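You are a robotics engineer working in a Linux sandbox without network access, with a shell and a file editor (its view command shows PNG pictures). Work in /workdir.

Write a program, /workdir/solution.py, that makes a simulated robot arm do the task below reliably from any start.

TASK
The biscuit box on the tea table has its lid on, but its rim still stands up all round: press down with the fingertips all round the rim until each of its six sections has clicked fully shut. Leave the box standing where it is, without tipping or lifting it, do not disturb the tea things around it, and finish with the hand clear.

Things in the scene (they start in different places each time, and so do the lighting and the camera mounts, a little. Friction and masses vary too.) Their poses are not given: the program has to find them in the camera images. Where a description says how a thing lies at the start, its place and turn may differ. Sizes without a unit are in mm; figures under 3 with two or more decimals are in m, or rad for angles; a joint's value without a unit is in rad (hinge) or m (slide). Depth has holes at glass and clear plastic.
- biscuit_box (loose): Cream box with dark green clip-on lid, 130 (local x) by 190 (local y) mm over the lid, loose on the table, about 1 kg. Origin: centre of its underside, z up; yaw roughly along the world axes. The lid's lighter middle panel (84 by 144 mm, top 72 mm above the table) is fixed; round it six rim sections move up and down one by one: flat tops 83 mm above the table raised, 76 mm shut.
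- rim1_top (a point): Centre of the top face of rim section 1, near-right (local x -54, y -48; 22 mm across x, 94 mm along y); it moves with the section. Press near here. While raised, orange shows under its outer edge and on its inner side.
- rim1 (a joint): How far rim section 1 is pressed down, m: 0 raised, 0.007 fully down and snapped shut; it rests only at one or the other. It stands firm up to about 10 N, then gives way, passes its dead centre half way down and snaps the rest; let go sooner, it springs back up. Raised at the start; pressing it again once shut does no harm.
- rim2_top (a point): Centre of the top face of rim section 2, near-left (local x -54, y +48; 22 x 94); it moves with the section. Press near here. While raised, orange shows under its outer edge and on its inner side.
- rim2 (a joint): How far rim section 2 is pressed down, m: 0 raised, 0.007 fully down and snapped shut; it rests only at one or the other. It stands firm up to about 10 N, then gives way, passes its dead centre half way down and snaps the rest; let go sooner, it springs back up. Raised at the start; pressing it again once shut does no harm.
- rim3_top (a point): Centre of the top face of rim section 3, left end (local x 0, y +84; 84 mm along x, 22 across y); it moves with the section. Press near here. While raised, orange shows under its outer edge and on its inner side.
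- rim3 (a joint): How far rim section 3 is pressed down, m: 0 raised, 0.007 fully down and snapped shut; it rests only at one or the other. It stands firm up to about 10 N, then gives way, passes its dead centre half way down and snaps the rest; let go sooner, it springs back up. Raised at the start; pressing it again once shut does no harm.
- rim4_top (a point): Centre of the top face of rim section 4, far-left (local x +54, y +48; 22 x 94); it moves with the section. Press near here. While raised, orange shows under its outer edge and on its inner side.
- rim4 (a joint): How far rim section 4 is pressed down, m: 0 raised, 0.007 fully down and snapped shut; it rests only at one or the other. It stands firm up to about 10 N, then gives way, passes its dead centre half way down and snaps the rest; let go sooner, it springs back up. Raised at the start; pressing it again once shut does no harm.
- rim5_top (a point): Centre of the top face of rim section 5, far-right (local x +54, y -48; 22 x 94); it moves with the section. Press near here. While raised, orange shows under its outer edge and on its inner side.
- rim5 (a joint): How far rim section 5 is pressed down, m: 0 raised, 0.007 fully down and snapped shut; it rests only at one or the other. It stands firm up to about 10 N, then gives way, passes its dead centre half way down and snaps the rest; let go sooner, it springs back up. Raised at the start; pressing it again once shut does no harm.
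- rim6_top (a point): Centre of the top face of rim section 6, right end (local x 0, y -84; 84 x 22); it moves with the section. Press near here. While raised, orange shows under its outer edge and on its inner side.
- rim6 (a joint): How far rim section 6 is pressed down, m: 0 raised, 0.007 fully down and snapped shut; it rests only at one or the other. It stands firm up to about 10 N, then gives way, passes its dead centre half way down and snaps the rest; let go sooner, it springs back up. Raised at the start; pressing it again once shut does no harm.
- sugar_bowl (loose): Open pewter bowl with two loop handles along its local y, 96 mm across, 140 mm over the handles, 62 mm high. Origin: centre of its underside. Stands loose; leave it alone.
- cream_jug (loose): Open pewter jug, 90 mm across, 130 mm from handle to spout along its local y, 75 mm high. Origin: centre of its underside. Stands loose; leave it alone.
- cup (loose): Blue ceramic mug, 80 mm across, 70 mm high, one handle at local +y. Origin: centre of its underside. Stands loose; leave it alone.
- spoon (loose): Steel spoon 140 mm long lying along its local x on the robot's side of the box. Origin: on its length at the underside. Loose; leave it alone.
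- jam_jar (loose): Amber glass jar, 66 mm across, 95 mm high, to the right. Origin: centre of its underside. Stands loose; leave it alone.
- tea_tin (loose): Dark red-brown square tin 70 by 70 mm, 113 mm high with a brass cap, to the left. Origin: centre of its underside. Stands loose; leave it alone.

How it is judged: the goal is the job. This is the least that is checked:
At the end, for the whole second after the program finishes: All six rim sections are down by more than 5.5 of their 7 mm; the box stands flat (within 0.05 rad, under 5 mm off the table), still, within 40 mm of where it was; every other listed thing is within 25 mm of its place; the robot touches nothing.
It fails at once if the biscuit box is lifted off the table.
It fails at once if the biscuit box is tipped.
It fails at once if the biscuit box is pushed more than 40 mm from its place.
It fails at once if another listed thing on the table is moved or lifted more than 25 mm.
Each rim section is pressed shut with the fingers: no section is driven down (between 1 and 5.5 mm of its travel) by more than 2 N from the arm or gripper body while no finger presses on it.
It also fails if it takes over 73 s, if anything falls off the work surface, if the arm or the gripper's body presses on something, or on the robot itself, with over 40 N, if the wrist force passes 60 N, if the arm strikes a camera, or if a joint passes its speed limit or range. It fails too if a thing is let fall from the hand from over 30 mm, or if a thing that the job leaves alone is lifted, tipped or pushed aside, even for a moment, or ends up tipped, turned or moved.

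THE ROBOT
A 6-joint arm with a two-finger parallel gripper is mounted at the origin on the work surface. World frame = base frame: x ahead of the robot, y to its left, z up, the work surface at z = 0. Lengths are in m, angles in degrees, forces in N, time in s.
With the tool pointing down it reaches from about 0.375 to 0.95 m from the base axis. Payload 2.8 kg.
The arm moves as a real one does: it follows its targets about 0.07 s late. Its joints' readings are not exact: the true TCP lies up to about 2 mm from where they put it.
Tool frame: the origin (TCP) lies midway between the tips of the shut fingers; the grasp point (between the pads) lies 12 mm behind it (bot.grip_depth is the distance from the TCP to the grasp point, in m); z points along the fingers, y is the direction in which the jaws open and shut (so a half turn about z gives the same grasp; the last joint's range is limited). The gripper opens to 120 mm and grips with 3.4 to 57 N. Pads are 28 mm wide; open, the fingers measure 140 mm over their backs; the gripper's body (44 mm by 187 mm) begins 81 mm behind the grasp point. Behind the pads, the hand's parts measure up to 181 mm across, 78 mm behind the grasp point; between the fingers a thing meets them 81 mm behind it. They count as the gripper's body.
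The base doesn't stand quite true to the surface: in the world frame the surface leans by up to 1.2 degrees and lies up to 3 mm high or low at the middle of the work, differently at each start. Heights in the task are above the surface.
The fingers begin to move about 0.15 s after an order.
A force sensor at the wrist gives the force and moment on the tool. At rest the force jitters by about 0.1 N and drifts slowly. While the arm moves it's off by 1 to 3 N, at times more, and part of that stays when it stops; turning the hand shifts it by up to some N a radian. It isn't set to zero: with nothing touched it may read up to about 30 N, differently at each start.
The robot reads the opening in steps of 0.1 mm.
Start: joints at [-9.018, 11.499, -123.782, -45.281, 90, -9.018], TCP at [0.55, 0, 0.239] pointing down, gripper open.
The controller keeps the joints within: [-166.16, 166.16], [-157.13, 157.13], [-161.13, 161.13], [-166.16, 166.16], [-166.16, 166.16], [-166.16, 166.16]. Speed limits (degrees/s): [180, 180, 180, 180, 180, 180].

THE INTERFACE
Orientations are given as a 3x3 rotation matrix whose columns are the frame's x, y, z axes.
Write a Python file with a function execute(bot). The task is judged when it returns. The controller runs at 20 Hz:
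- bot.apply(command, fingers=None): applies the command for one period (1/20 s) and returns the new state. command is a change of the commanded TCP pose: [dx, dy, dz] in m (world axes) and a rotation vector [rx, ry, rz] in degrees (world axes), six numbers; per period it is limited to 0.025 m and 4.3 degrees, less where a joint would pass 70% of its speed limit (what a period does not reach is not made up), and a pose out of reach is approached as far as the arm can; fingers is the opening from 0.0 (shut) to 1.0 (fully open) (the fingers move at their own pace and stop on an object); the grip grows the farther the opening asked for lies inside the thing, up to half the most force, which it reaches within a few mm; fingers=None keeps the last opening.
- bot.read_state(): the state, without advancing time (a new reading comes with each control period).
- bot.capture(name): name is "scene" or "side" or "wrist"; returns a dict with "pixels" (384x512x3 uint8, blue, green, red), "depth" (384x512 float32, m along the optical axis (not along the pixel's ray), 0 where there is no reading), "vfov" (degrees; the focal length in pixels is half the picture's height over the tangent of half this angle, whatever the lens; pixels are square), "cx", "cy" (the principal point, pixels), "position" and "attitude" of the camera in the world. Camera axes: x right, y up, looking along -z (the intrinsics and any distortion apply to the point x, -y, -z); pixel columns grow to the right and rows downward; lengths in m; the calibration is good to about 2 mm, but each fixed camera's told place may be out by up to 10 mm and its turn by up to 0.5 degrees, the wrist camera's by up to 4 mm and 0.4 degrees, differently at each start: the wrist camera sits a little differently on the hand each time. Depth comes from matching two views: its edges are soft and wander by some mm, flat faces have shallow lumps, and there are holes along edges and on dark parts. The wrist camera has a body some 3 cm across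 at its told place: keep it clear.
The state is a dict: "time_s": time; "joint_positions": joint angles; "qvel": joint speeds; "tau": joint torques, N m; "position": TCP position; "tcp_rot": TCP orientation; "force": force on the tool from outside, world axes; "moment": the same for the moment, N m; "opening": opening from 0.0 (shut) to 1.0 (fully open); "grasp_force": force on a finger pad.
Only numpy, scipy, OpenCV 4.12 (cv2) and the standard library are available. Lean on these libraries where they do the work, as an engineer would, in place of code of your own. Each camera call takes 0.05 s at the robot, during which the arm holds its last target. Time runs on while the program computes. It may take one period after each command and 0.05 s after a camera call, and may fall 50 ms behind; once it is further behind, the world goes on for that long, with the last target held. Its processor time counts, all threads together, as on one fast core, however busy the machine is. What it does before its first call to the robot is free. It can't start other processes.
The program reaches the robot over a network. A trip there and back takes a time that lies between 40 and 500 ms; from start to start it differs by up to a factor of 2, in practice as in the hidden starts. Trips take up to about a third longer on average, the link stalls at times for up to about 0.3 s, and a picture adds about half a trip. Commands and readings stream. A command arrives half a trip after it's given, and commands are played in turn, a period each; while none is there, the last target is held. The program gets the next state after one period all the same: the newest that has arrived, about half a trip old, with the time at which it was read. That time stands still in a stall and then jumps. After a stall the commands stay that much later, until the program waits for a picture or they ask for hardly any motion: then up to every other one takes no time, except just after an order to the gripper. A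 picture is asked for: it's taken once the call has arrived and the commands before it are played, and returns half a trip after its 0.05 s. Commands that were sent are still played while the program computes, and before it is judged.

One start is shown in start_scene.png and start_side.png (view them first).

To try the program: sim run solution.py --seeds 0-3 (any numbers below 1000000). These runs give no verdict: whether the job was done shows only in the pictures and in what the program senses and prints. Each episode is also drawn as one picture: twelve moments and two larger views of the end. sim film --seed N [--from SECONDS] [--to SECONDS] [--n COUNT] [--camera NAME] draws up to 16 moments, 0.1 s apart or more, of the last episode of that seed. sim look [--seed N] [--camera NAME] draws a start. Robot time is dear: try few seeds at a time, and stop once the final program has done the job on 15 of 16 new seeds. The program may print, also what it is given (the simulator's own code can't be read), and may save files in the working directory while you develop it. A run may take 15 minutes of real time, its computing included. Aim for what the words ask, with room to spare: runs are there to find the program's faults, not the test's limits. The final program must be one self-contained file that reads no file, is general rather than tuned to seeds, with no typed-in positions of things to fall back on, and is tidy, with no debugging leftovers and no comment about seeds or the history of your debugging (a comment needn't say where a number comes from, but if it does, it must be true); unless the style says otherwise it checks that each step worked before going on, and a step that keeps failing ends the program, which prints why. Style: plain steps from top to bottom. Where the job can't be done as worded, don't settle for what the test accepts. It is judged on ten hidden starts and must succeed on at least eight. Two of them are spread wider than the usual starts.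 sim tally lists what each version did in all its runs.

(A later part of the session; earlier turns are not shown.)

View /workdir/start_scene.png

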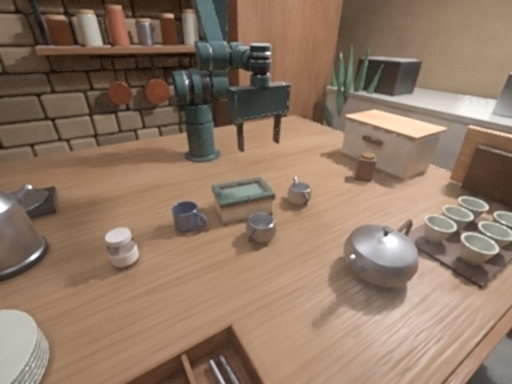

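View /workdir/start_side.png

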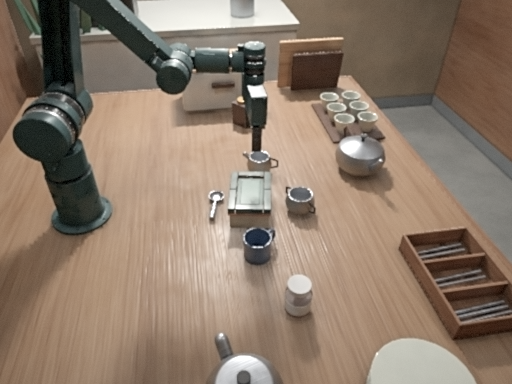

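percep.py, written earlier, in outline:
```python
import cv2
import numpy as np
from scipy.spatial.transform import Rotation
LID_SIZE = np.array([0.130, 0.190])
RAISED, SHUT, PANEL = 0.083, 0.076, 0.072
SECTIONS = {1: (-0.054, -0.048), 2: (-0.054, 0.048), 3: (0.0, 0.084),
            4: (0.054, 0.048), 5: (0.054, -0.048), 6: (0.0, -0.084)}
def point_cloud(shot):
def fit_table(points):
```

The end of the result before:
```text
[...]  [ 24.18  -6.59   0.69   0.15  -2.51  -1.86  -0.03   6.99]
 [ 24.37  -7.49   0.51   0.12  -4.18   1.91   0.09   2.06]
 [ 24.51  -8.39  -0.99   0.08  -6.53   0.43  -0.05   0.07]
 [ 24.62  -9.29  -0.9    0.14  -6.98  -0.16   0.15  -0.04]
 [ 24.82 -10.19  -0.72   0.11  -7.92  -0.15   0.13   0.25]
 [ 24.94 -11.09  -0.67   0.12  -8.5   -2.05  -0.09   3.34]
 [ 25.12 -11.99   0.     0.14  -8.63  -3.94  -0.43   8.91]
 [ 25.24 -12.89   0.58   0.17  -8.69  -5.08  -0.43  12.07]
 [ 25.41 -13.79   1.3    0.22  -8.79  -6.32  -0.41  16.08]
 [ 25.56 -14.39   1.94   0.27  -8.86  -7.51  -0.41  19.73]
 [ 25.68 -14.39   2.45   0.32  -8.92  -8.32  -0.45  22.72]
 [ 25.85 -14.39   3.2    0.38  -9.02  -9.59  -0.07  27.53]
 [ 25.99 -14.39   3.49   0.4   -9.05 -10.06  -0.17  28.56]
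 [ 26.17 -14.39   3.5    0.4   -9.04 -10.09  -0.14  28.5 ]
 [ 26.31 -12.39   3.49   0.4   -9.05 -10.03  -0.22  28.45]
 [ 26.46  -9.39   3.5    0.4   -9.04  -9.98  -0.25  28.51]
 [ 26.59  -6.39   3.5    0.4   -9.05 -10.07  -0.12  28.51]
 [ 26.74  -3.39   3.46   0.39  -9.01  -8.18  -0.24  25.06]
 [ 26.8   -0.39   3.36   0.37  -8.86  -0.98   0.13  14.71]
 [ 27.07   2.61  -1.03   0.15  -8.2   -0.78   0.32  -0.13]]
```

```bash
cd /workdir; cat > c.py <<'E'
from percep import *
import pickle,glob
ims=[]
for f in sorted(glob.glob('q_*')):
    s=pickle.load(open(f,'rb'))[1]; c,y,pl,sz=find_lid(s); print(c,np.degrees(y),sz)
    P,ok=point_cloud(s);H=P[...,2]-P[...,:2]@pl[:2]-pl[2]
    ims.append(np.hstack([s['pixels'],cv2.applyColorMap(np.clip((H-.065)/.025*255,0,255).astype('u1'),cv2.COLORMAP_JET)]))
cv2.imwrite('v.png',np.vstack(ims))
E
python3 c.py
```

View /workdir/v.png

```text
[ 0.58136857 -0.10470821] -32.005184173583984 [0.1335052251815796, 0.19603508710861206]
[0.54041898 0.02256914] 27.403831481933594 [0.13294972479343414, 0.19517862796783447]
```

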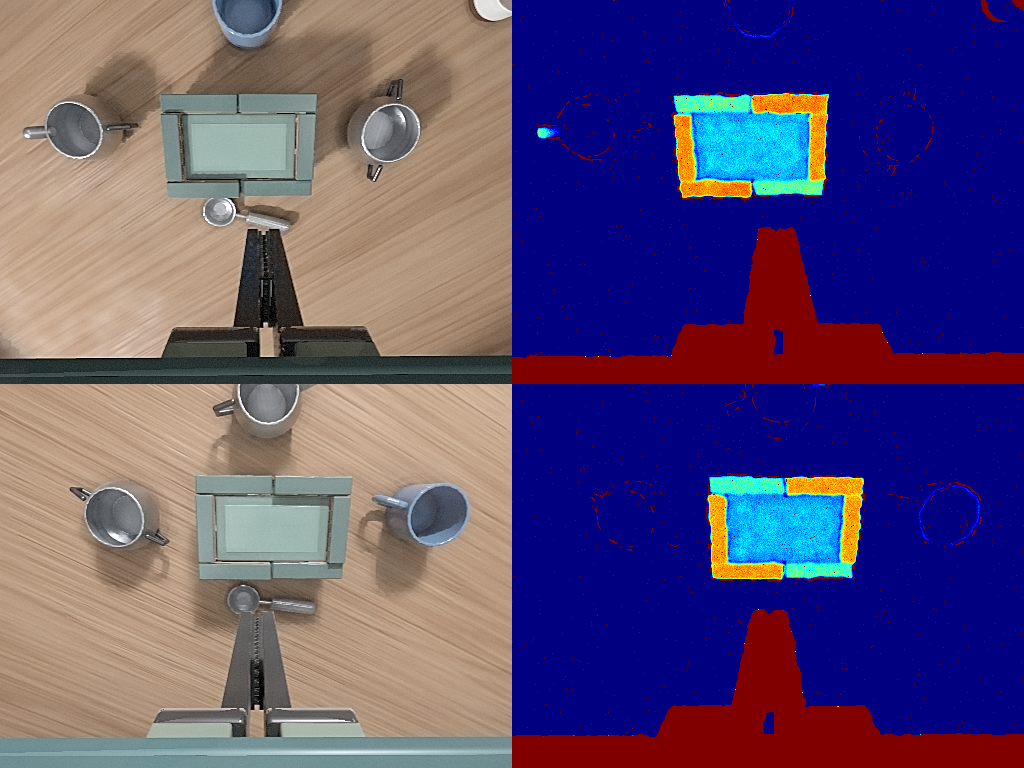

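```bash
cd /workdir; cat > solution.py <<'E'
"""Press the six rim sections of the biscuit box shut with the closed fingertips.

The wrist camera finds the lid. Each section is pressed slowly until it has given
way under the fingers, and the camera then checks the height of every section.
"""
from dataclasses import dataclass

import cv2
import numpy as np
from scipy.optimize import least_squares
from scipy.spatial.transform import Rotation

# The box (m). Heights are above the table, section centres are in the box's frame.
LID_SIZE = np.array([0.130, 0.190])
RAISED, SHUT, PANEL = 0.083, 0.076, 0.072
SECTIONS = {1: (-0.054, -0.048), 2: (-0.054, 0.048), 3: (0.0, 0.084),
            4: (0.054, 0.048), 5: (0.054, -0.048), 6: (0.0, -0.084)}
FINGER_LIMIT = np.array([0.049, 0.081])  # keeps the whole fingertip inside the lid's edge

# Motion.
PERIOD = 0.05
SPEED, TURN_SPEED = 0.15, 40.0           # mean speeds of free moves, m/s and degrees/s
HAND_DOWN = Rotation.from_euler("x", 180, degrees=True)
SEARCH_HEIGHTS = (0.34, 0.46)
VIEW_HEIGHT, VIEW_SETBACK = 0.21, 0.045  # puts the whole lid in view ahead of the fingers
TRAVEL_GAP, HOVER_GAP = 0.025, 0.007     # above a raised section

# Pressing. It is slow because readings arrive late and the arm is stiff.
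PRESS_SPEED = 0.005
TOUCH_FORCE, MAX_FORCE = 4.0, 18.0
CLICK_TRAVEL = 0.0045                    # past the dead centre, from where a section snaps shut
MAX_STROKE = 0.030
ROUNDS = 3
LAST_PRESS_TIME = 60.0                   # leaves time to finish a press, withdraw and look


class StepFailed(Exception):
    """A step did not work, and the job cannot go on."""


@dataclass
class Lid:
    centre: np.ndarray  # world x, y
    yaw: float
    table: np.ndarray   # the table's plane: z = table @ (x, y, 1)

    def point(self, local_xy, height):
        """World position of a point given in the box's frame."""
        xy = self.centre + turn_2d(self.yaw) @ local_xy
        return np.r_[xy, self.table @ np.r_[xy, 1.0] + height]

    def hand(self):
        """Hand orientation pointing down, square to the box."""
        return Rotation.from_euler("z", self.yaw) * HAND_DOWN


class Arm:
    """Moves the hand, fingers shut, and keeps track of the pose it has commanded."""

    def __init__(self, bot):
        self.bot = bot
        self.state = bot.read_state()
        self.position = np.array(self.state["position"])
        self.rotation = Rotation.from_matrix(self.state["tcp_rot"])

    def step(self, shift=(0, 0, 0), turn=(0, 0, 0)):
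        self.position = self.position + shift
        self.rotation = Rotation.from_rotvec(turn, degrees=True) * self.rotation
        self.state = self.bot.apply(np.r_[shift, turn], 0.0)

    def move(self, position, rotation=None):
        """Command a straight move that starts and ends smoothly."""
        shift = position - self.position
        turn = np.zeros(3) if rotation is None else (rotation * self.rotation.inv()).as_rotvec(degrees=True)
        duration = max(np.linalg.norm(shift) / SPEED, np.linalg.norm(turn) / TURN_SPEED, 0.4)
        phase = np.linspace(0, 1, int(np.ceil(duration / PERIOD)) + 1)
        for share in np.diff(phase ** 2 * (3 - 2 * phase)):
            self.step(shift * share, turn * share)

    def settle(self):
        """Wait until the readings show the hand at rest near the commanded position."""
        anchor = self.state
        for _ in range(int(4.0 / PERIOD)):
            self.step()
            if np.linalg.norm(self.state["position"] - anchor["position"]) > 0.0004:
                anchor = self.state
            at_rest = self.state["time_s"] - anchor["time_s"] > 0.15
            if at_rest and np.linalg.norm(self.state["position"] - self.position) < 0.010:
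                return
        raise StepFailed(f"the hand did not come to rest at {self.position.round(3)}")

    def adopt_reading(self):
        """At rest, take the reading as the commanded pose: the arm sags at the start."""
        self.position = np.array(self.state["position"])
        self.rotation = Rotation.from_matrix(self.state["tcp_rot"])


def turn_2d(angle):
    return np.array([[np.cos(angle), -np.sin(angle)], [np.sin(angle), np.cos(angle)]])


def survey(shot):
    """Each pixel's world x, y and height above the table (-1 without depth), and the table's plane."""
    depth = shot["depth"]
    rows, cols = np.indices(depth.shape)
    focal = depth.shape[0] / 2 / np.tan(np.radians(shot["vfov"]) / 2)
    rays = np.dstack([(cols - shot["cx"]) / focal, (shot["cy"] - rows) / focal, -np.ones(depth.shape)])
    points = (rays * depth[..., None]) @ shot["attitude"].T + shot["position"]

    sample = points[depth > 0][::20]
    design = np.c_[sample[:, :2], np.ones(len(sample))]
    table = np.zeros(3)
    for band in (0.025, 0.010, 0.005, 0.003):
        near = np.abs(sample[:, 2] - design @ table) < band
        table = np.linalg.lstsq(design[near], sample[near, 2], rcond=None)[0]

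    xy = points[..., :2]
    return xy, np.where(depth > 0, points[..., 2] - xy @ table[:2] - table[2], -1.0), table


def fit_outline(outline):
    """Fit the lid's rectangle to outline points: centre, yaw and the share of points that lie on it."""
    def distances(guess):
        x, y, yaw, blur = guess
        local = (outline - (x, y)) @ turn_2d(yaw)
        return (np.abs(local) - LID_SIZE / 2).max(axis=1) - 0.003 * np.tanh(blur)

    centre, size, angle = cv2.minAreaRect(outline.astype(np.float32))
    yaw = np.radians(angle + 90 * (size[0] > size[1]))
    fit = least_squares(distances, [*centre, yaw, 0.0], loss="cauchy", f_scale=0.002, x_scale="jac", max_nfev=30)
    yaw = (fit.x[2] + np.pi / 2) % np.pi - np.pi / 2
    return fit.x[:2], yaw, np.mean(np.abs(fit.fun) < 0.004)


def find_lid(xy, height, table, min_match):
    """The flat patch at the lid's height that best fits the lid's outline, or None."""
    level = (height > PANEL - 0.006) & (height < RAISED + 0.006)
    mask = cv2.morphologyEx(level.astype(np.uint8), cv2.MORPH_CLOSE, np.ones((5, 5)))
    mask = cv2.morphologyEx(mask, cv2.MORPH_OPEN, cv2.getStructuringElement(cv2.MORPH_ELLIPSE, (9, 9)))
    best = None
    for contour in cv2.findContours(mask, cv2.RETR_EXTERNAL, cv2.CHAIN_APPROX_NONE)[0]:
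        cols, rows = contour[:, 0].T
        outline = xy[rows, cols][level[rows, cols]]
        if len(outline) < 50 or not 0.6 < cv2.contourArea(outline.astype(np.float32)) / LID_SIZE.prod() < 1.4:
            continue
        centre, yaw, match = fit_outline(outline)
        if match > min_match:
            best, min_match = Lid(centre, yaw, table), match
    return best


def section_heights(xy, height, lid):
    """Height of each section's top, measured against the lid's fixed panel."""
    local = (xy - lid.centre) @ turn_2d(lid.yaw)

    def patch_height(centre, half_size):
        inside = (np.abs(local - centre) < half_size).all(axis=2) & (height > 0)
        return np.median(height[inside]) if inside.sum() > 30 else np.nan

    error = patch_height((0, 0), (0.030, 0.060)) - PANEL
    return {number: patch_height(centre, (0.006, 0.035) if centre[0] else (0.030, 0.006)) - error
            for number, centre in SECTIONS.items()}


def search(arm):
    """Rise until the wrist camera shows the lid, and return where it roughly is."""
    for z in SEARCH_HEIGHTS:
        arm.move(np.r_[arm.position[:2], z], HAND_DOWN)
        arm.settle()
        arm.adopt_reading()
        lid = find_lid(*survey(arm.bot.capture("wrist")), min_match=0.5)
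        if lid is not None:
            return lid
    raise StepFailed("the biscuit box is not in the wrist camera's view")


def inspect(arm, lid):
    """Look at the lid from close by; return its pose and the sections not seen to be shut."""
    arm.move(lid.point((-VIEW_SETBACK, 0.0), VIEW_HEIGHT), lid.hand())
    arm.settle()
    for _ in range(3):
        xy, height, table = survey(arm.bot.capture("wrist"))
        seen = find_lid(xy, height, table, min_match=0.75)
        if seen is None:
            continue
        seen.yaw += np.pi * np.round((lid.yaw - seen.yaw) / np.pi)  # keeps the sections' numbers
        heights = section_heights(xy, height, seen)
        if np.isfinite(list(heights.values())).all():
            print(f"lid at {seen.centre.round(4)} m, yaw {np.degrees(seen.yaw):.1f} deg, section heights",
                  " ".join(f"{1000 * h:.1f}" for h in heights.values()), "mm")
            return seen, [number for number, h in heights.items() if h > (RAISED + SHUT) / 2]
    raise StepFailed("the lid could not be measured from close by")


def push_until_click(arm):
    """Push straight down. Return the height at which the section was touched if it gave way, else None."""
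    unloaded = arm.state["force"]
    floor = arm.position[2] - MAX_STROKE
    touch_z = None
    stale = 0
    while arm.position[2] > floor:
        last_time = arm.state["time_s"]
        arm.step((0, 0, -PRESS_SPEED * PERIOD if stale < 2 else 0))  # waits while the link stalls
        stale = stale + 1 if arm.state["time_s"] == last_time else 0
        force, z = arm.state["force"] - unloaded, arm.state["position"][2]
        if touch_z is None and force[2] > TOUCH_FORCE:
            touch_z = z
        if touch_z is not None and touch_z - z > CLICK_TRAVEL:
            return touch_z
        if np.linalg.norm(force) > MAX_FORCE:
            break
    return None


def press_section(arm, lid, number, top):
    """Press a section whose top the fingers should meet at height `top`; return that height as felt."""
    spot = np.clip(SECTIONS[number], -FINGER_LIMIT, FINGER_LIMIT)
    arm.move(lid.point(spot, top + TRAVEL_GAP), lid.hand())
    arm.move(lid.point(spot, top + HOVER_GAP))
    arm.settle()
    touch_z = push_until_click(arm)
    arm.move(lid.point(spot, top + TRAVEL_GAP))
    if touch_z is None:
        print(f"section {number}: no click felt")
        return top
    felt = touch_z - lid.point(spot, 0.0)[2]
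    print(f"section {number}: touched at {1000 * felt:.1f} mm, clicked")
    return felt


def shut_lid(arm):
    lid = search(arm)
    lid, raised = inspect(arm, lid)
    top = RAISED + 0.006  # errs high until a section has been felt
    for _ in range(ROUNDS):
        for number in raised:
            if arm.state["time_s"] < LAST_PRESS_TIME:
                top = press_section(arm, lid, number, top)
        lid, raised = inspect(arm, lid)
        if not raised:
            return
        if arm.state["time_s"] > LAST_PRESS_TIME:
            raise StepFailed(f"time ran out with sections {raised} still raised")
    raise StepFailed(f"sections {raised} are still raised after {ROUNDS} rounds")


def execute(bot):
    arm = Arm(bot)
    try:
        shut_lid(arm)
        print("done: all six sections are shut and the hand is clear")
    except StepFailed as reason:
        print(f"stopped: {reason}")
        arm.move(np.r_[arm.position[:2], max(arm.position[2], VIEW_HEIGHT)])
E
cat > t.py <<'E'
from solution import *
import pickle,glob,time
for f in sorted(glob.glob('p_*')):
    d=pickle.load(open(f,'rb'))
    for n in('wrist','wrist2'):
        t=time.time();s=survey(d[n]);l=find_lid(*s,.5);print(l,np.round(list(section_heights(s[0],s[1],l).values()),4),time.time()-t)
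E
python3 t.py && sim run solution.py --seeds 0-2
```

```text
Lid(centre=array([0.54327779, 0.02572173]), yaw=np.float64(-0.3826764729230039), table=array([ 0.00320117,  0.01245432, -0.00350306])) [-0.1533 -0.1534 -0.1535 -0.1534  0.0918  0.0298] 0.21677660942077637
Lid(centre=array([0.54332421, 0.02495052]), yaw=np.float64(-0.38181194579095923), table=array([ 0.00337758,  0.01251058, -0.00377237])) [-0.2746 -0.2744 -0.2744 -0.2747  0.0869 -0.2746] 0.16615939140319824
Lid(centre=array([ 0.57766256, -0.11067801]), yaw=np.float64(-0.5683077340914462), table=array([-0.00193304,  0.01854598,  0.00339825])) [0.0825 0.3028 0.0824 0.0824 0.0824 0.0823] 0.15302705764770508
Lid(centre=array([ 0.57694372, -0.11003389]), yaw=np.float64(-0.5729225357252394), table=array([-0.00217786,  0.01858211,  0.00311924])) [0.0823 0.439  0.0822 0.0825 0.0825 0.0821] 0.1491379737854004
Lid(centre=array([0.53739596, 0.02496843]), yaw=np.float64(0.474109995107312), table=array([-0.01871285,  0.00239726,  0.01118984])) [-0.1483 -0.1483 -0.1484 -0.1484 -0.1485  0.0764] 0.171095609664917
Lid(centre=array([0.5372182 , 0.02545238]), yaw=np.float64(0.47326308453536736), table=array([-0.01862618,  0.00222698,  0.01134687])) [-0.2761 -0.2758 -0.276  -0.2762 -0.276   0.0857] 0.15529847145080566
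seed 0: ran (6.84 s)
  peaks (forces smoothed over 0.04 s; joint_speed as a share of its limit): {'wrist_N': 1.95, 'joint_speed': 0.2}
  printed:
    lid at [ 0.5772 -0.1067] m, yaw -32.6 deg, section heights -154.0 -153.9 -154.1 -154.1 -154.0 -154.2 mm
    lid at [ 0.5771 -0.1067] m, yaw -32.4 deg, section heights -154.0 -154.0 -154.3 -154.2 -154.1 -154.3 mm
    done: all six sections are shut and the hand is clear
seed 1: ran (7.87 s)
  peaks (forces smoothed over 0.04 s; joint_speed as a share of its limit): {'wrist_N': 2.29, 'joint_speed': 0.24}
  printed:
    lid at [0.5386 0.0229] m, yaw 27.5 deg, section heights -156.6 -156.6 -156.7 -156.4 -156.8 -156.5 mm
    lid at [0.5385 0.0231] m, yaw 27.1 deg, section heights -156.6 -156.4 -156.7 -156.6 -156.8 -156.7 mm
    done: all six sections are shut and the hand is clear
seed 2: ran (6.77 s)
  peaks (forces smoothed over 0.04 s; joint_speed as a share of its limit): {'wrist_N': 1.41, 'joint_speed': 0.22}
  printed:
    lid at [0.5429 0.0271] m, yaw -22.6 deg, section heights -155.4 -155.3 -155.5 -155.3 -155.4 -155.4 mm
    lid at [0.5431 0.0272] m, yaw -22.4 deg, section heights -156.8 -156.6 -156.7 -156.7 -156.8 -156.7 mm
    done: all six sections are shut and the hand is clear
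seed 0 drawn, picture: /workdir/pics/film_8_0.png
seed 1 drawn, picture: /workdir/pics/film_8_1.png
seed 2 drawn, picture: /workdir/pics/film_8_2.png
3 run
```

```bash
cd /workdir; python3 - <<'E'
s=open('solution.py').read()
s=s.replace('''def fit_outline(outline):''','''def at_lid_level(height):
    return (height > PANEL - 0.006) & (height < RAISED + 0.006)


def fit_outline(outline):''')
s=s.replace("level = (height > PANEL - 0.006) & (height < RAISED + 0.006)\n    mask","level = at_lid_level(height)\n    mask")
s=s.replace('''    local = (xy - lid.centre) @ turn_2d(lid.yaw)

''','''    level = at_lid_level(height)
    local, height = (xy[level] - lid.centre) @ turn_2d(lid.yaw), height[level]

''')
s=s.replace(".all(axis=2) & (height > 0)",".all(axis=1)")
s=s.replace("if np.isfinite(list(heights.values())).all():","if all(min(abs(h - RAISED), abs(h - SHUT)) < HEIGHT_TOLERANCE for h in heights.values()):")
s=s.replace("FINGER_LIMIT = np","HEIGHT_TOLERANCE = 0.0025                # a section must read this close to raised or to shut\nFINGER_LIMIT = np",1)
s=s.replace("the sections not seen to be shut","the sections that are raised")
open('solution.py','w').write(s)
E
python3 t.py && sim run solution.py --seeds 0-2
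```

```text
Lid(centre=array([0.54327779, 0.02572173]), yaw=np.float64(-0.3826764729230039), table=array([ 0.00320117,  0.01245432, -0.00350306])) [0.0825 0.0824 0.0823 0.0825 0.0823 0.0821] 0.0996866226196289
Lid(centre=array([0.54332421, 0.02495052]), yaw=np.float64(-0.38181194579095923), table=array([ 0.00337758,  0.01251058, -0.00377237])) [0.0823 0.0824 0.0825 0.0821 0.082  0.0822] 0.05895519256591797
Lid(centre=array([ 0.57766256, -0.11067801]), yaw=np.float64(-0.5683077340914462), table=array([-0.00193304,  0.01854598,  0.00339825])) [0.0824 0.0824 0.0824 0.0824 0.0824 0.0823] 0.05055046081542969
Lid(centre=array([ 0.57694372, -0.11003389]), yaw=np.float64(-0.5729225357252394), table=array([-0.00217786,  0.01858211,  0.00311924])) [0.0823 0.0822 0.0822 0.0825 0.0825 0.0821] 0.041550397872924805
Lid(centre=array([0.53739596, 0.02496843]), yaw=np.float64(0.474109995107312), table=array([-0.01871285,  0.00239726,  0.01118984])) [0.0822 0.0824 0.0823 0.0821 0.0821 0.0822] 0.058753013610839844
Lid(centre=array([0.5372182 , 0.02545238]), yaw=np.float64(0.47326308453536736), table=array([-0.01862618,  0.00222698,  0.01134687])) [0.082  0.0823 0.0822 0.082  0.0821 0.0822] 0.04801201820373535
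seed 0: ran (38.09 s)
  peaks (forces smoothed over 0.04 s; joint_speed as a share of its limit): {'wrist_N': 11.71, 'joint_speed': 0.22}
  printed:
    lid at [ 0.5772 -0.1067] m, yaw -32.6 deg, section heights 82.3 82.4 82.2 82.3 82.3 82.2 mm
    section 1: touched at 84.1 mm, clicked
    section 2: touched at 83.4 mm, clicked
    section 3: touched at 83.3 mm, clicked
    section 4: touched at 83.7 mm, clicked
    section 5: touched at 84.3 mm, clicked
    section 6: touched at 84.4 mm, clicked
    lid at [ 0.5817 -0.108 ] m, yaw -33.3 deg, section heights 75.3 75.4 75.1 75.3 75.4 75.0 mm
    done: all six sections are shut and the hand is clear
seed 1: ran (37.03 s)
  peaks (forces smoothed over 0.04 s; joint_speed as a share of its limit): {'wrist_N': 11.97, 'joint_speed': 0.24}
  printed:
    lid at [0.5386 0.0229] m, yaw 27.5 deg, section heights 82.3 82.3 82.2 82.4 82.0 82.3 mm
    section 1: touched at 82.5 mm, clicked
    section 2: touched at 82.1 mm, clicked
    section 3: touched at 82.0 mm, clicked
    section 4: touched at 82.2 mm, clicked
    section 5: touched at 82.6 mm, clicked
    section 6: touched at 82.6 mm, clicked
    lid at [0.5415 0.0227] m, yaw 27.1 deg, section heights 75.1 75.3 75.1 75.3 75.0 75.2 mm
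    done: all six sections are shut and the hand is clear
seed 2: ran (37.13 s)
  peaks (forces smoothed over 0.04 s; joint_speed as a share of its limit): {'wrist_N': 11.69, 'joint_speed': 0.25}
  printed:
    lid at [0.5429 0.0271] m, yaw -22.6 deg, section heights 82.3 82.4 82.2 82.3 82.2 82.3 mm
    section 1: touched at 84.5 mm, clicked
    section 2: touched at 84.7 mm, clicked
    section 3: touched at 84.9 mm, clicked
    section 4: touched at 84.9 mm, clicked
    section 5: touched at 84.7 mm, clicked
    section 6: touched at 84.5 mm, clicked
    lid at [0.5465 0.0271] m, yaw -22.4 deg, section heights 75.2 75.1 75.2 75.2 75.2 75.2 mm
    done: all six sections are shut and the hand is clear
seed 0 drawn, picture: /workdir/pics/film_11_0.png
seed 1 drawn, picture: /workdir/pics/film_11_1.png
seed 2 drawn, picture: /workdir/pics/film_11_2.png
3 run
```

View /workdir/pics/film_11_0.png

```bash
cd /workdir; sim film --seed 0 --from 6 --to 33 --n 12 --camera wrist
```

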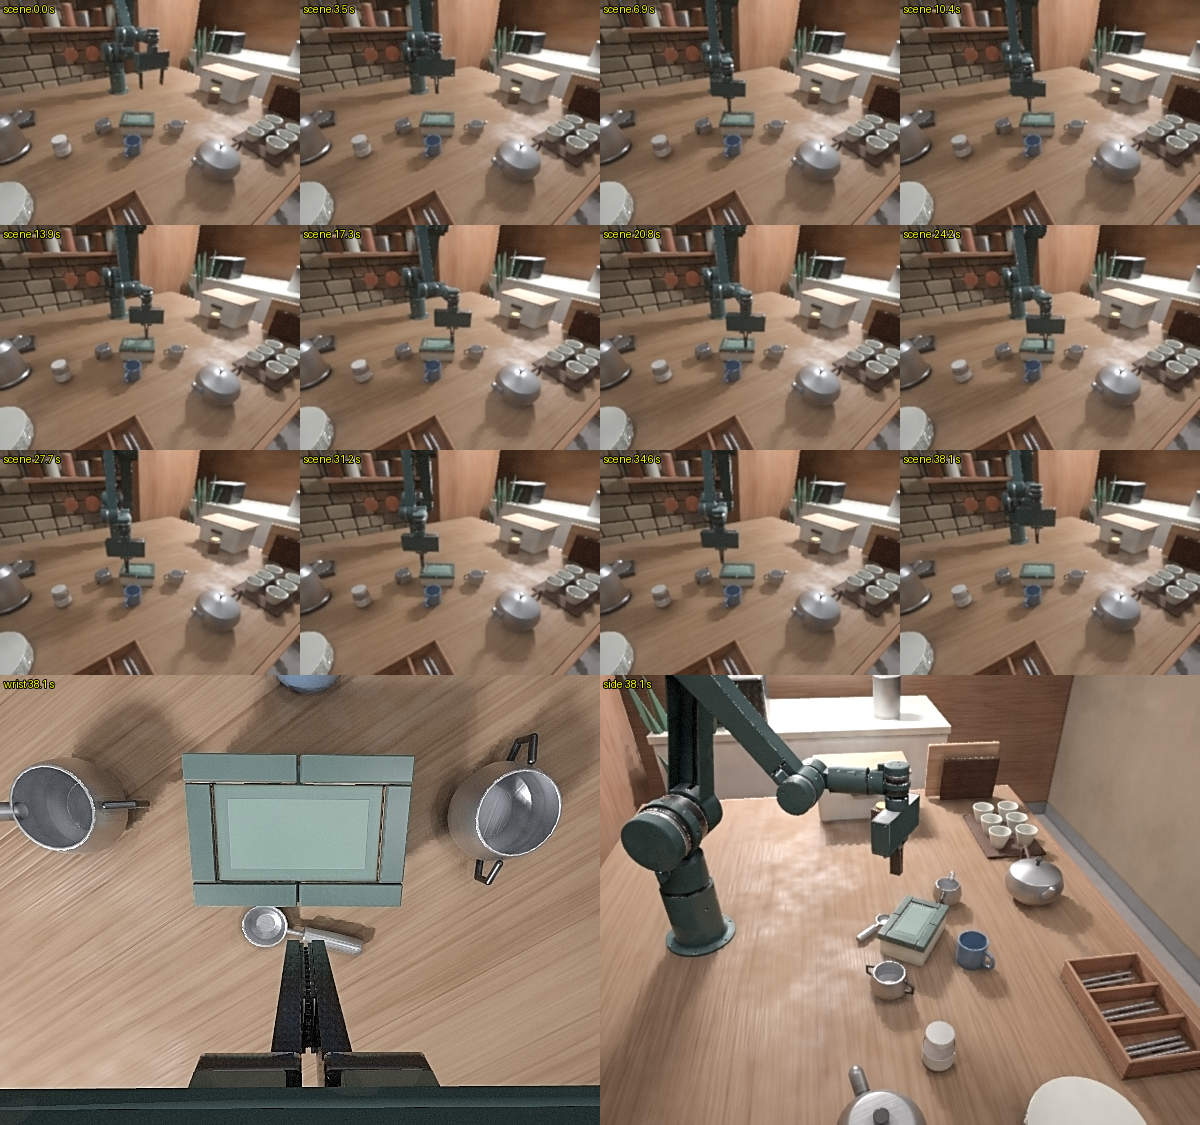

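```text
picture: /workdir/pics/part_0_0.png
```

View /workdir/pics/part_0_0.png

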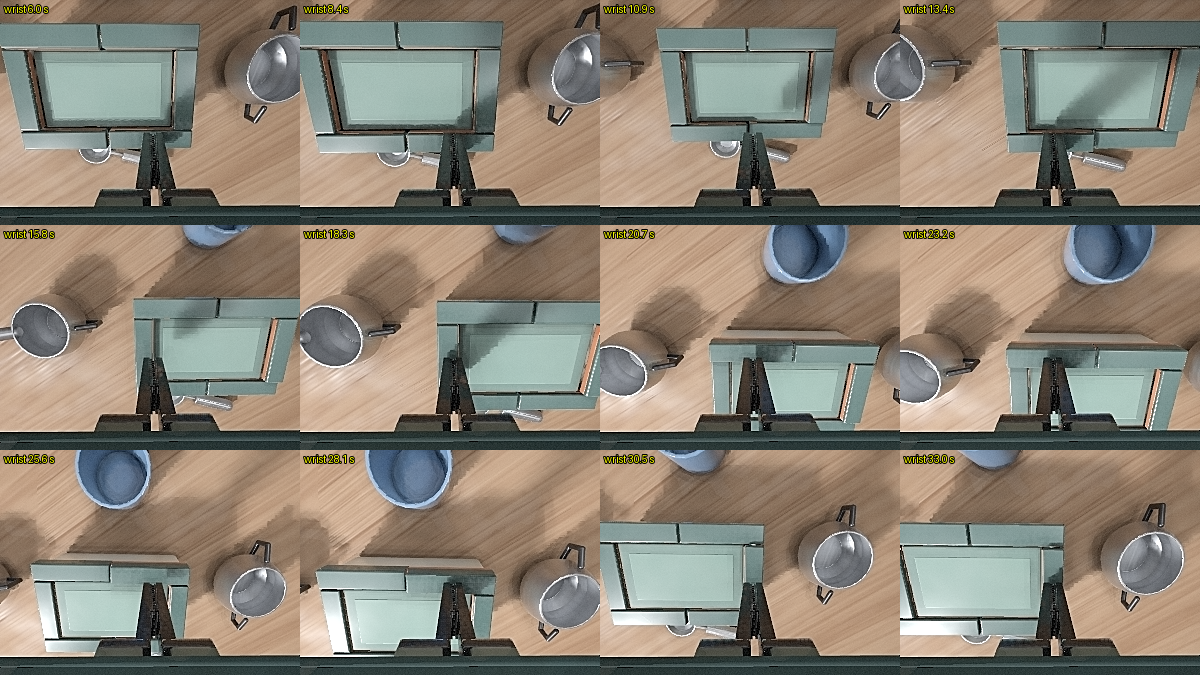

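```bash
cd /workdir; python3 - <<'E'
s=open('solution.py').read()
s=s.replace("np.array([0.049, 0.081])  # keeps the whole fingertip inside the lid's edge","np.array([0.052, 0.082])  # presses a little inside the middle of the rim, against tipping")
s=s.replace("self.position) < 0.010","self.position) < 0.012")
open('solution.py','w').write(s)
open('fault.py','w').write(s+'''
_p=press_section; _n=[0]
def press_section(arm,lid,number,top):
    _n[0]+=1
    return _p(arm,lid,2 if _n[0]==4 else number,top)
_s=search
def search(arm):
    arm.move(np.array([.66,.2,.3])); return _s(arm)
''')
E
sim run fault.py --seeds 3; sim run solution.py --seeds 100-103
```

```text
seed 3: ran (45.68 s)
  peaks (forces smoothed over 0.04 s; joint_speed as a share of its limit): {'wrist_N': 25.1, 'joint_speed': 0.21}
  printed:
    lid at [ 0.5654 -0.0153] m, yaw -1.4 deg, section heights 82.5 82.4 82.3 82.2 82.6 82.3 mm
    section 1: touched at 83.8 mm, clicked
    section 2: touched at 83.3 mm, clicked
    section 3: touched at 83.4 mm, clicked
    section 2: no click felt
    section 5: touched at 84.2 mm, clicked
    section 6: touched at 84.2 mm, clicked
    lid at [ 0.5712 -0.0165] m, yaw -1.8 deg, section heights 75.3 75.3 75.2 82.3 75.4 75.2 mm
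    section 4: touched at 83.7 mm, clicked
    lid at [ 0.5718 -0.016 ] m, yaw -2.3 deg, section heights 75.4 75.3 75.1 75.1 75.5 75.2 mm
    done: all six sections are shut and the hand is clear
seed 3 drawn, picture: /workdir/pics/film_12_3.png
1 run
seed 100: ran (37.1 s)
  peaks (forces smoothed over 0.04 s; joint_speed as a share of its limit): {'wrist_N': 11.4, 'joint_speed': 0.38}
  printed:
    lid at [0.5902 0.0452] m, yaw -43.3 deg, section heights 82.4 82.4 82.3 82.3 82.3 82.3 mm
    section 1: touched at 83.6 mm, clicked
    section 2: touched at 83.8 mm, clicked
    section 3: touched at 84.0 mm, clicked
    section 4: touched at 84.1 mm, clicked
    section 5: touched at 83.8 mm, clicked
    section 6: touched at 83.6 mm, clicked
    lid at [0.5972 0.0452] m, yaw -43.3 deg, section heights 75.3 75.3 75.2 75.2 75.2 75.2 mm
    done: all six sections are shut and the hand is clear
seed 101: ran (36.88 s)
  peaks (forces smoothed over 0.04 s; joint_speed as a share of its limit): {'wrist_N': 11.84, 'joint_speed': 0.19}
  printed:
    lid at [ 0.5782 -0.1315] m, yaw -3.0 deg, section heights 82.2 82.2 82.1 82.3 82.2 82.2 mm
    section 1: touched at 81.7 mm, clicked
    section 2: touched at 81.5 mm, clicked
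    section 3: touched at 81.6 mm, clicked
    section 4: touched at 81.8 mm, clicked
    section 5: touched at 82.0 mm, clicked
    section 6: touched at 81.9 mm, clicked
    lid at [ 0.5832 -0.133 ] m, yaw -2.8 deg, section heights 75.3 75.1 75.2 75.2 75.1 75.2 mm
    done: all six sections are shut and the hand is clear
seed 102: ran (36.25 s)
  peaks (forces smoothed over 0.04 s; joint_speed as a share of its limit): {'wrist_N': 11.32, 'joint_speed': 0.2}
  printed:
    lid at [ 0.614  -0.0155] m, yaw -11.0 deg, section heights 82.3 82.5 82.3 82.2 82.2 82.2 mm
    section 1: touched at 87.3 mm, clicked
    section 2: touched at 87.5 mm, clicked
    section 3: touched at 87.6 mm, clicked
    section 4: touched at 87.7 mm, clicked
    section 5: touched at 87.5 mm, clicked
    section 6: touched at 87.4 mm, clicked
    lid at [ 0.619  -0.0162] m, yaw -10.7 deg, section heights 75.2 75.4 75.2 75.2 75.2 75.3 mm
    done: all six sections are shut and the hand is clear
seed 103: ran (38.12 s)
  peaks (forces smoothed over 0.04 s; joint_speed as a share of its limit): {'wrist_N': 11.36, 'joint_speed': 0.31}
  printed:
    lid at [ 0.5738 -0.143 ] m, yaw 36.1 deg, section heights 82.2 82.2 82.3 82.3 82.2 82.2 mm
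    section 1: touched at 82.0 mm, clicked
    section 2: touched at 81.9 mm, clicked
    section 3: touched at 81.9 mm, clicked
    section 4: touched at 82.0 mm, clicked
    section 5: touched at 82.1 mm, clicked
    section 6: touched at 82.1 mm, clicked
    lid at [ 0.5787 -0.1442] m, yaw 36.4 deg, section heights 75.2 75.2 75.1 75.2 75.2 75.1 mm
    done: all six sections are shut and the hand is clear
seed 100 drawn, picture: /workdir/pics/film_16_100.png
seed 101 drawn, picture: /workdir/pics/film_16_101.png
seed 102 drawn, picture: /workdir/pics/film_16_102.png
seed 103 drawn, picture: /workdir/pics/film_16_103.png
4 run
```

```bash
cd /workdir; python3 - <<'E'
s=open('solution.py').read()
s=s.replace("PRESS_SPEED = 0.005\n","PRESS_SPEED = 0.005\nPRESS_SLANT = 0.25                       # towards the base: a loaded arm yields outward and drags the box\n")
s=s.replace('''"""Push straight down. Return''','''"""Push down. Return''')
s=s.replace('''    floor = arm.position[2] - MAX_STROKE
''','''    outward = arm.position[:2] / np.linalg.norm(arm.position[:2])
    stride = -PRESS_SPEED * PERIOD * np.r_[PRESS_SLANT * outward, 1.0]
    floor = arm.position[2] - MAX_STROKE
''')
s=s.replace("arm.step((0, 0, -PRESS_SPEED * PERIOD if stale < 2 else 0))","arm.step(stride if stale < 2 else np.zeros(3))")
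s=s.replace('''    arm.move(lid.point(spot, top + TRAVEL_GAP))
    if touch_z''','''    arm.move(np.r_[arm.position[:2], lid.point(spot, top + TRAVEL_GAP)[2]])
    if touch_z''')
open('slant.py','w').write(s)
E
sim run slant.py --seeds 100-101
```

```text
seed 100: ran (37.66 s)
  peaks (forces smoothed over 0.04 s; joint_speed as a share of its limit): {'wrist_N': 11.45, 'joint_speed': 0.38}
  printed:
    lid at [0.5902 0.0452] m, yaw -43.3 deg, section heights 82.4 82.4 82.3 82.3 82.3 82.3 mm
    section 1: touched at 83.6 mm, clicked
    section 2: touched at 83.9 mm, clicked
    section 3: touched at 84.0 mm, clicked
    section 4: touched at 84.1 mm, clicked
    section 5: touched at 83.9 mm, clicked
    section 6: touched at 83.7 mm, clicked
    lid at [0.5941 0.0449] m, yaw -43.0 deg, section heights 75.3 75.4 75.1 75.2 75.2 75.2 mm
    done: all six sections are shut and the hand is clear
seed 101: ran (37.49 s)
  peaks (forces smoothed over 0.04 s; joint_speed as a share of its limit): {'wrist_N': 11.87, 'joint_speed': 0.19}
  printed:
    lid at [ 0.5782 -0.1315] m, yaw -3.0 deg, section heights 82.2 82.2 82.1 82.3 82.2 82.2 mm
    section 1: touched at 81.6 mm, clicked
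    section 2: touched at 81.4 mm, clicked
    section 3: touched at 81.6 mm, clicked
    section 4: touched at 81.8 mm, clicked
    section 5: touched at 81.9 mm, clicked
    section 6: touched at 81.8 mm, clicked
    lid at [ 0.5818 -0.133 ] m, yaw -2.7 deg, section heights 75.2 75.3 75.1 75.2 75.1 75.2 mm
    done: all six sections are shut and the hand is clear
seed 100 drawn, picture: /workdir/pics/film_18_100.png
seed 101 drawn, picture: /workdir/pics/film_18_101.png
2 run
```

```bash
cd /workdir; cp slant.py solution.py; sim run solution.py --seeds 200-207 > r1.txt; grep -v "clicked\|drawn" r1.txt; grep -c clicked r1.txt
```

```text
seed 200: ran (39.34 s)
  peaks (forces smoothed over 0.04 s; joint_speed as a share of its limit): {'wrist_N': 11.57, 'joint_speed': 0.27}
  printed:
    lid at [0.5086 0.1262] m, yaw -8.0 deg, section heights 82.4 82.4 82.4 82.4 82.2 82.3 mm
    lid at [0.5107 0.1259] m, yaw -8.2 deg, section heights 75.2 75.3 75.2 75.3 75.2 75.2 mm
    done: all six sections are shut and the hand is clear
seed 201: ran (39.6 s)
  peaks (forces smoothed over 0.04 s; joint_speed as a share of its limit): {'wrist_N': 11.83, 'joint_speed': 0.26}
  printed:
    lid at [0.5218 0.0259] m, yaw -7.5 deg, section heights 82.4 82.2 82.3 82.3 82.1 82.3 mm
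    lid at [0.5248 0.0261] m, yaw -7.3 deg, section heights 75.2 75.2 75.2 75.2 75.1 75.1 mm
    done: all six sections are shut and the hand is clear
seed 202: ran (36.39 s)
  peaks (forces smoothed over 0.04 s; joint_speed as a share of its limit): {'wrist_N': 11.64, 'joint_speed': 0.2}
  printed:
    lid at [ 0.5518 -0.1028] m, yaw 6.9 deg, section heights 82.2 82.4 82.2 82.3 82.2 82.2 mm
    lid at [ 0.554  -0.1032] m, yaw 6.8 deg, section heights 75.1 75.1 75.1 75.3 75.2 75.2 mm
    done: all six sections are shut and the hand is clear
seed 203: ran (37.48 s)
  peaks (forces smoothed over 0.04 s; joint_speed as a share of its limit): {'wrist_N': 11.8, 'joint_speed': 0.19}
  printed:
    lid at [ 0.6362 -0.1077] m, yaw -1.8 deg, section heights 82.1 82.4 82.1 82.2 82.2 82.2 mm
    lid at [ 0.6398 -0.1088] m, yaw -1.6 deg, section heights 75.2 75.2 75.1 75.3 75.1 75.2 mm
    done: all six sections are shut and the hand is clear
seed 204: ran (37.58 s)
  peaks (forces smoothed over 0.04 s; joint_speed as a share of its limit): {'wrist_N': 11.81, 'joint_speed': 0.24}
  printed:
    lid at [0.5702 0.1926] m, yaw -26.8 deg, section heights 82.2 82.4 82.2 82.4 82.4 82.2 mm
    lid at [0.5728 0.1928] m, yaw -26.9 deg, section heights 75.2 75.2 75.2 75.2 75.3 75.1 mm
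    done: all six sections are shut and the hand is clear
seed 205: ran (40.88 s)
  peaks (forces smoothed over 0.04 s; joint_speed as a share of its limit): {'wrist_N': 12.22, 'joint_speed': 0.21}
  printed:
    lid at [ 0.6274 -0.171 ] m, yaw -30.6 deg, section heights 82.3 82.4 82.3 82.2 82.1 82.2 mm
    lid at [ 0.6303 -0.172 ] m, yaw -30.5 deg, section heights 75.2 75.3 75.2 75.1 75.0 75.2 mm
    done: all six sections are shut and the hand is clear
seed 206: ran (37.85 s)
  peaks (forces smoothed over 0.04 s; joint_speed as a share of its limit): {'wrist_N': 11.36, 'joint_speed': 0.21}
  printed:
    lid at [ 0.6375 -0.0201] m, yaw -21.2 deg, section heights 82.4 82.4 82.3 82.2 82.1 82.1 mm
    lid at [ 0.6408 -0.0208] m, yaw -20.8 deg, section heights 75.3 75.3 75.1 75.3 75.0 75.0 mm
    done: all six sections are shut and the hand is clear
seed 207: ran (35.45 s)
  peaks (forces smoothed over 0.04 s; joint_speed as a share of its limit): {'wrist_N': 11.37, 'joint_speed': 0.26}
  printed:
    lid at [ 0.4889 -0.0168] m, yaw 11.5 deg, section heights 82.3 82.4 82.3 82.4 82.2 82.2 mm
    lid at [ 0.4901 -0.0165] m, yaw 11.1 deg, section heights 75.2 75.4 75.2 75.2 75.0 75.2 mm
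    done: all six sections are shut and the hand is clear
8 run
48
```

```bash
cd /workdir; cat > t2.py <<'E'
from solution import *
import pickle,glob
# offline: blank part of a saved search picture, as if the box lay at the edge of the view
for f in sorted(glob.glob('p_*')):
    d=pickle.load(open(f,'rb'))['wrist2']; xy,h,t=survey(d); l0=find_lid(xy,h,t,.5); out=[]
    for ax,cut in((0,.06),(0,.04),(0,.025),(1,.07),(1,.05),(1,.03)):
        l=find_lid(xy,np.where(xy[...,ax]>l0.centre[ax]+cut,-1,h),t,.5)
        out.append(None if l is None else (round(1000*np.linalg.norm(l.centre-l0.centre)),round(np.degrees(l.yaw-l0.yaw))))
    print(out)
E
python3 t2.py; sim run solution.py --seeds 208-215 > r2.txt; grep -v "clicked\|drawn" r2.txt; grep -c clicked r2.txt; sim tally
```

```text
[(0, 0), (1, 0), (3, -1), (1, 0), (1, 0), (1, 0)]
[(1, 0), (1, 0), (2, 0), (0, 0), (2, -1), (1, 0)]
[(0, 0), (0, 0), (1, 0), (1, 0), (1, 0), (1, 0)]
seed 208: ran (36.03 s)
  peaks (forces smoothed over 0.04 s; joint_speed as a share of its limit): {'wrist_N': 11.99, 'joint_speed': 0.2}
  printed:
    lid at [ 0.6267 -0.0156] m, yaw -15.5 deg, section heights 82.3 82.4 82.2 82.3 82.1 82.2 mm
    lid at [ 0.6295 -0.016 ] m, yaw -15.8 deg, section heights 75.3 75.3 75.1 75.1 75.0 75.1 mm
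    done: all six sections are shut and the hand is clear
seed 209: ran (39.35 s)
  peaks (forces smoothed over 0.04 s; joint_speed as a share of its limit): {'wrist_N': 11.47, 'joint_speed': 0.41}
  printed:
    lid at [0.5026 0.0779] m, yaw -50.2 deg, section heights 82.4 82.3 82.3 82.4 82.1 82.2 mm
    lid at [0.5051 0.0777] m, yaw -50.2 deg, section heights 75.2 75.1 75.1 75.2 75.0 75.1 mm
    done: all six sections are shut and the hand is clear
seed 210: ran (38.53 s)
  peaks (forces smoothed over 0.04 s; joint_speed as a share of its limit): {'wrist_N': 11.68, 'joint_speed': 0.22}
  printed:
    lid at [ 0.6242 -0.045 ] m, yaw 22.6 deg, section heights 82.3 82.2 82.1 82.2 82.1 82.2 mm
    lid at [ 0.6281 -0.0457] m, yaw 22.6 deg, section heights 75.1 75.0 74.9 75.1 75.0 75.0 mm
    done: all six sections are shut and the hand is clear
seed 211: ran (38.31 s)
  peaks (forces smoothed over 0.04 s; joint_speed as a share of its limit): {'wrist_N': 12.12, 'joint_speed': 0.26}
  printed:
    lid at [ 0.5697 -0.0707] m, yaw 26.4 deg, section heights 82.4 82.6 82.2 82.3 82.4 82.2 mm
    lid at [ 0.5713 -0.0706] m, yaw 26.4 deg, section heights 75.2 75.3 75.0 75.2 75.3 75.1 mm
    done: all six sections are shut and the hand is clear
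seed 212: ran (37.98 s)
  peaks (forces smoothed over 0.04 s; joint_speed as a share of its limit): {'wrist_N': 11.39, 'joint_speed': 0.28}
  printed:
    lid at [ 0.5152 -0.0912] m, yaw 27.9 deg, section heights 82.3 82.4 82.1 82.5 82.4 82.2 mm
    lid at [ 0.5178 -0.0924] m, yaw 28.0 deg, section heights 75.2 75.3 75.2 75.3 75.3 75.2 mm
    done: all six sections are shut and the hand is clear
seed 213: ran (37.52 s)
  peaks (forces smoothed over 0.04 s; joint_speed as a share of its limit): {'wrist_N': 11.69, 'joint_speed': 0.21}
  printed:
    lid at [0.6085 0.1418] m, yaw -15.1 deg, section heights 82.3 82.4 82.3 82.4 82.3 82.4 mm
    lid at [0.6128 0.1425] m, yaw -15.2 deg, section heights 75.3 75.4 75.0 75.2 75.1 75.1 mm
    done: all six sections are shut and the hand is clear
seed 214: ran (34.54 s)
  peaks (forces smoothed over 0.04 s; joint_speed as a share of its limit): {'wrist_N': 11.35, 'joint_speed': 0.25}
  printed:
    lid at [ 0.4894 -0.0463] m, yaw 20.2 deg, section heights 82.3 82.4 82.2 82.3 82.1 82.1 mm
    lid at [ 0.4906 -0.0462] m, yaw 20.4 deg, section heights 75.3 75.4 75.1 75.4 75.1 75.0 mm
    done: all six sections are shut and the hand is clear
seed 215: ran (36.88 s)
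  peaks (forces smoothed over 0.04 s; joint_speed as a share of its limit): {'wrist_N': 11.25, 'joint_speed': 0.3}
  printed:
    lid at [ 0.5195 -0.0783] m, yaw 30.2 deg, section heights 82.3 82.3 82.1 82.3 82.2 82.3 mm
    lid at [ 0.5223 -0.0786] m, yaw 30.5 deg, section heights 75.2 75.2 75.1 75.3 75.1 75.0 mm
    done: all six sections are shut and the hand is clear
8 run
48
version 1, probe.py: 3 runs, on seeds 0-2; peak wrist force 2 N, highest fall 0 mm, largest shift of a thing to be left alone 0 mm
version 2, probe2.py: 2 runs, on seeds 0-1; peak wrist force 32 N, highest fall 0 mm, largest shift of a thing to be left alone 6 mm
version 3, solution.py: 3 runs, on seeds 0-2; peak wrist force 2 N, highest fall 0 mm, largest shift of a thing to be left alone 0 mm
version 4, solution.py: 3 runs, on seeds 0-2; peak wrist force 12 N, highest fall 0 mm, largest shift of a thing to be left alone 5 mm
version 5, fault.py: 1 runs, on seeds 3; peak wrist force 25 N, highest fall 0 mm, largest shift of a thing to be left alone 7 mm
version 6, solution.py: 4 runs, on seeds 100-103; peak wrist force 12 N, highest fall 0 mm, largest shift of a thing to be left alone 7 mm
version 7, solution.py as it stands: 18 runs, on seeds 100-101,200-215; peak wrist force 12 N, highest fall 0 mm, largest shift of a thing to be left alone 4 mm
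```

```bash
cd /workdir; sim film --seed 213 --from 3.8 --to 37.5 --n 2 --camera wrist; ls pics | grep -E "209|213"; cp pics/film_*_209.png v.png; cat solution.py | sed -n 1,35p
```

View /workdir/v.png

```text
picture: /workdir/pics/part_1_213.png
film_34_209.png
film_34_213.png
part_1_213.png
"""Press the six rim sections of the biscuit box shut with the closed fingertips.

The wrist camera finds the lid. Each section is pressed slowly until it has given
way under the fingers, and the camera then checks the height of every section.
"""
from dataclasses import dataclass

import cv2
import numpy as np
from scipy.optimize import least_squares
from scipy.spatial.transform import Rotation

# The box (m). Heights are above the table, section centres are in the box's frame.
LID_SIZE = np.array([0.130, 0.190])
RAISED, SHUT, PANEL = 0.083, 0.076, 0.072
SECTIONS = {1: (-0.054, -0.048), 2: (-0.054, 0.048), 3: (0.0, 0.084),
            4: (0.054, 0.048), 5: (0.054, -0.048), 6: (0.0, -0.084)}
HEIGHT_TOLERANCE = 0.0025                # a section must read this close to raised or to shut
FINGER_LIMIT = np.array([0.052, 0.082])  # presses a little inside the middle of the rim, against tipping

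# Motion.
PERIOD = 0.05
SPEED, TURN_SPEED = 0.15, 40.0           # mean speeds of free moves, m/s and degrees/s
HAND_DOWN = Rotation.from_euler("x", 180, degrees=True)
SEARCH_HEIGHTS = (0.34, 0.46)
VIEW_HEIGHT, VIEW_SETBACK = 0.21, 0.045  # puts the whole lid in view ahead of the fingers
TRAVEL_GAP, HOVER_GAP = 0.025, 0.007     # above a raised section

# Pressing. It is slow because readings arrive late and the arm is stiff.
PRESS_SPEED = 0.005
PRESS_SLANT = 0.25                       # towards the base: a loaded arm yields outward and drags the box
TOUCH_FORCE, MAX_FORCE = 4.0, 18.0
CLICK_TRAVEL = 0.0045                    # past the dead centre, from where a section snaps shut
MAX_STROKE = 0.030
ROUNDS = 3
```

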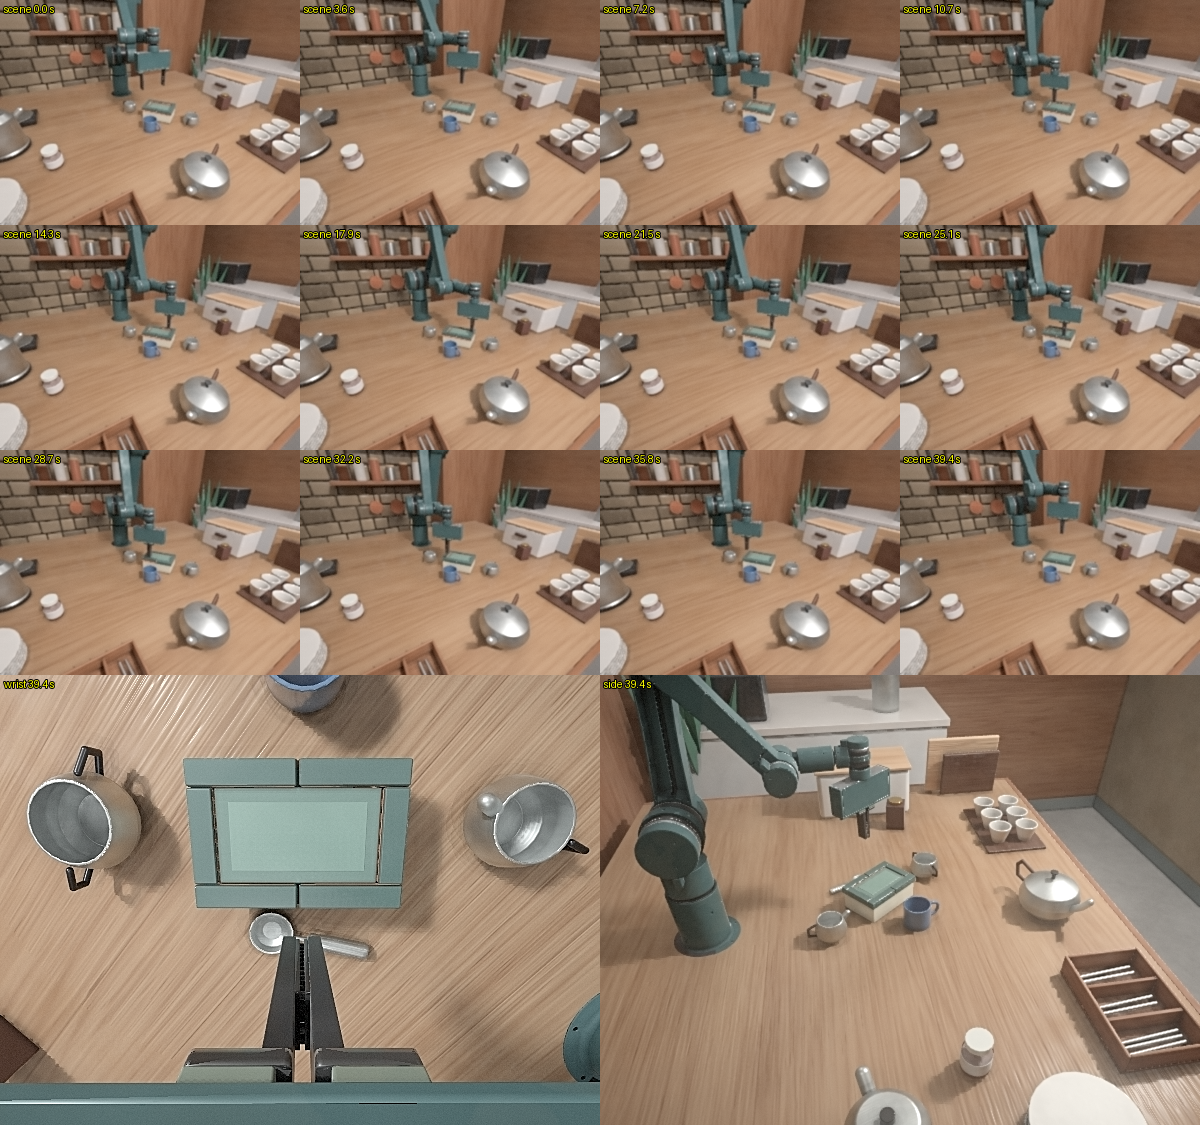

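View /workdir/pics/part_1_213.png

```bash
cd /workdir; rm -f p_*.pkl q_*.pkl probe*.py percep.py fault.py slant.py t.py t2.py v.py v2.py c.py pl.py v.png r1.txt r2.txt; rm -rf __pycache__; ls
```

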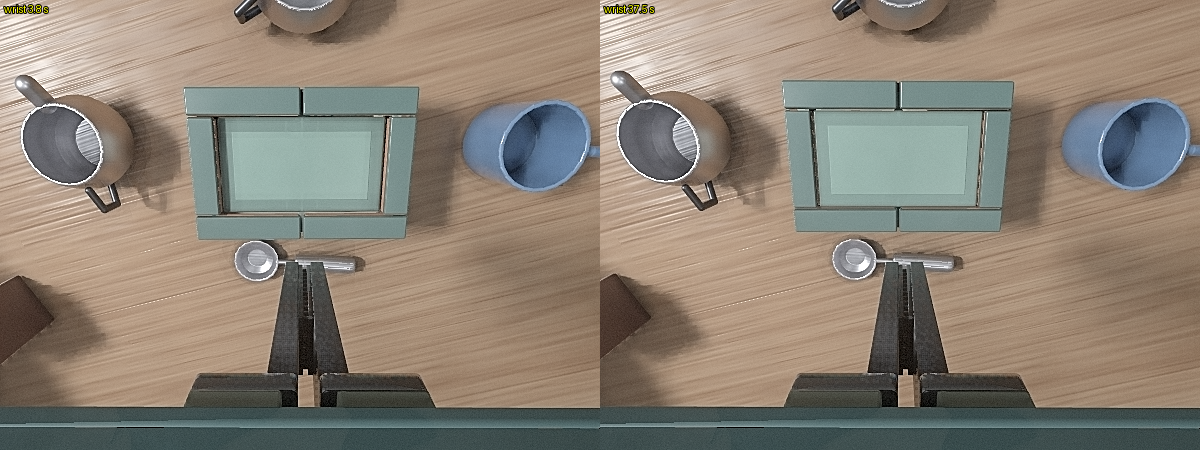

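```text
pics
solution.py
start_scene.png
start_side.png
```

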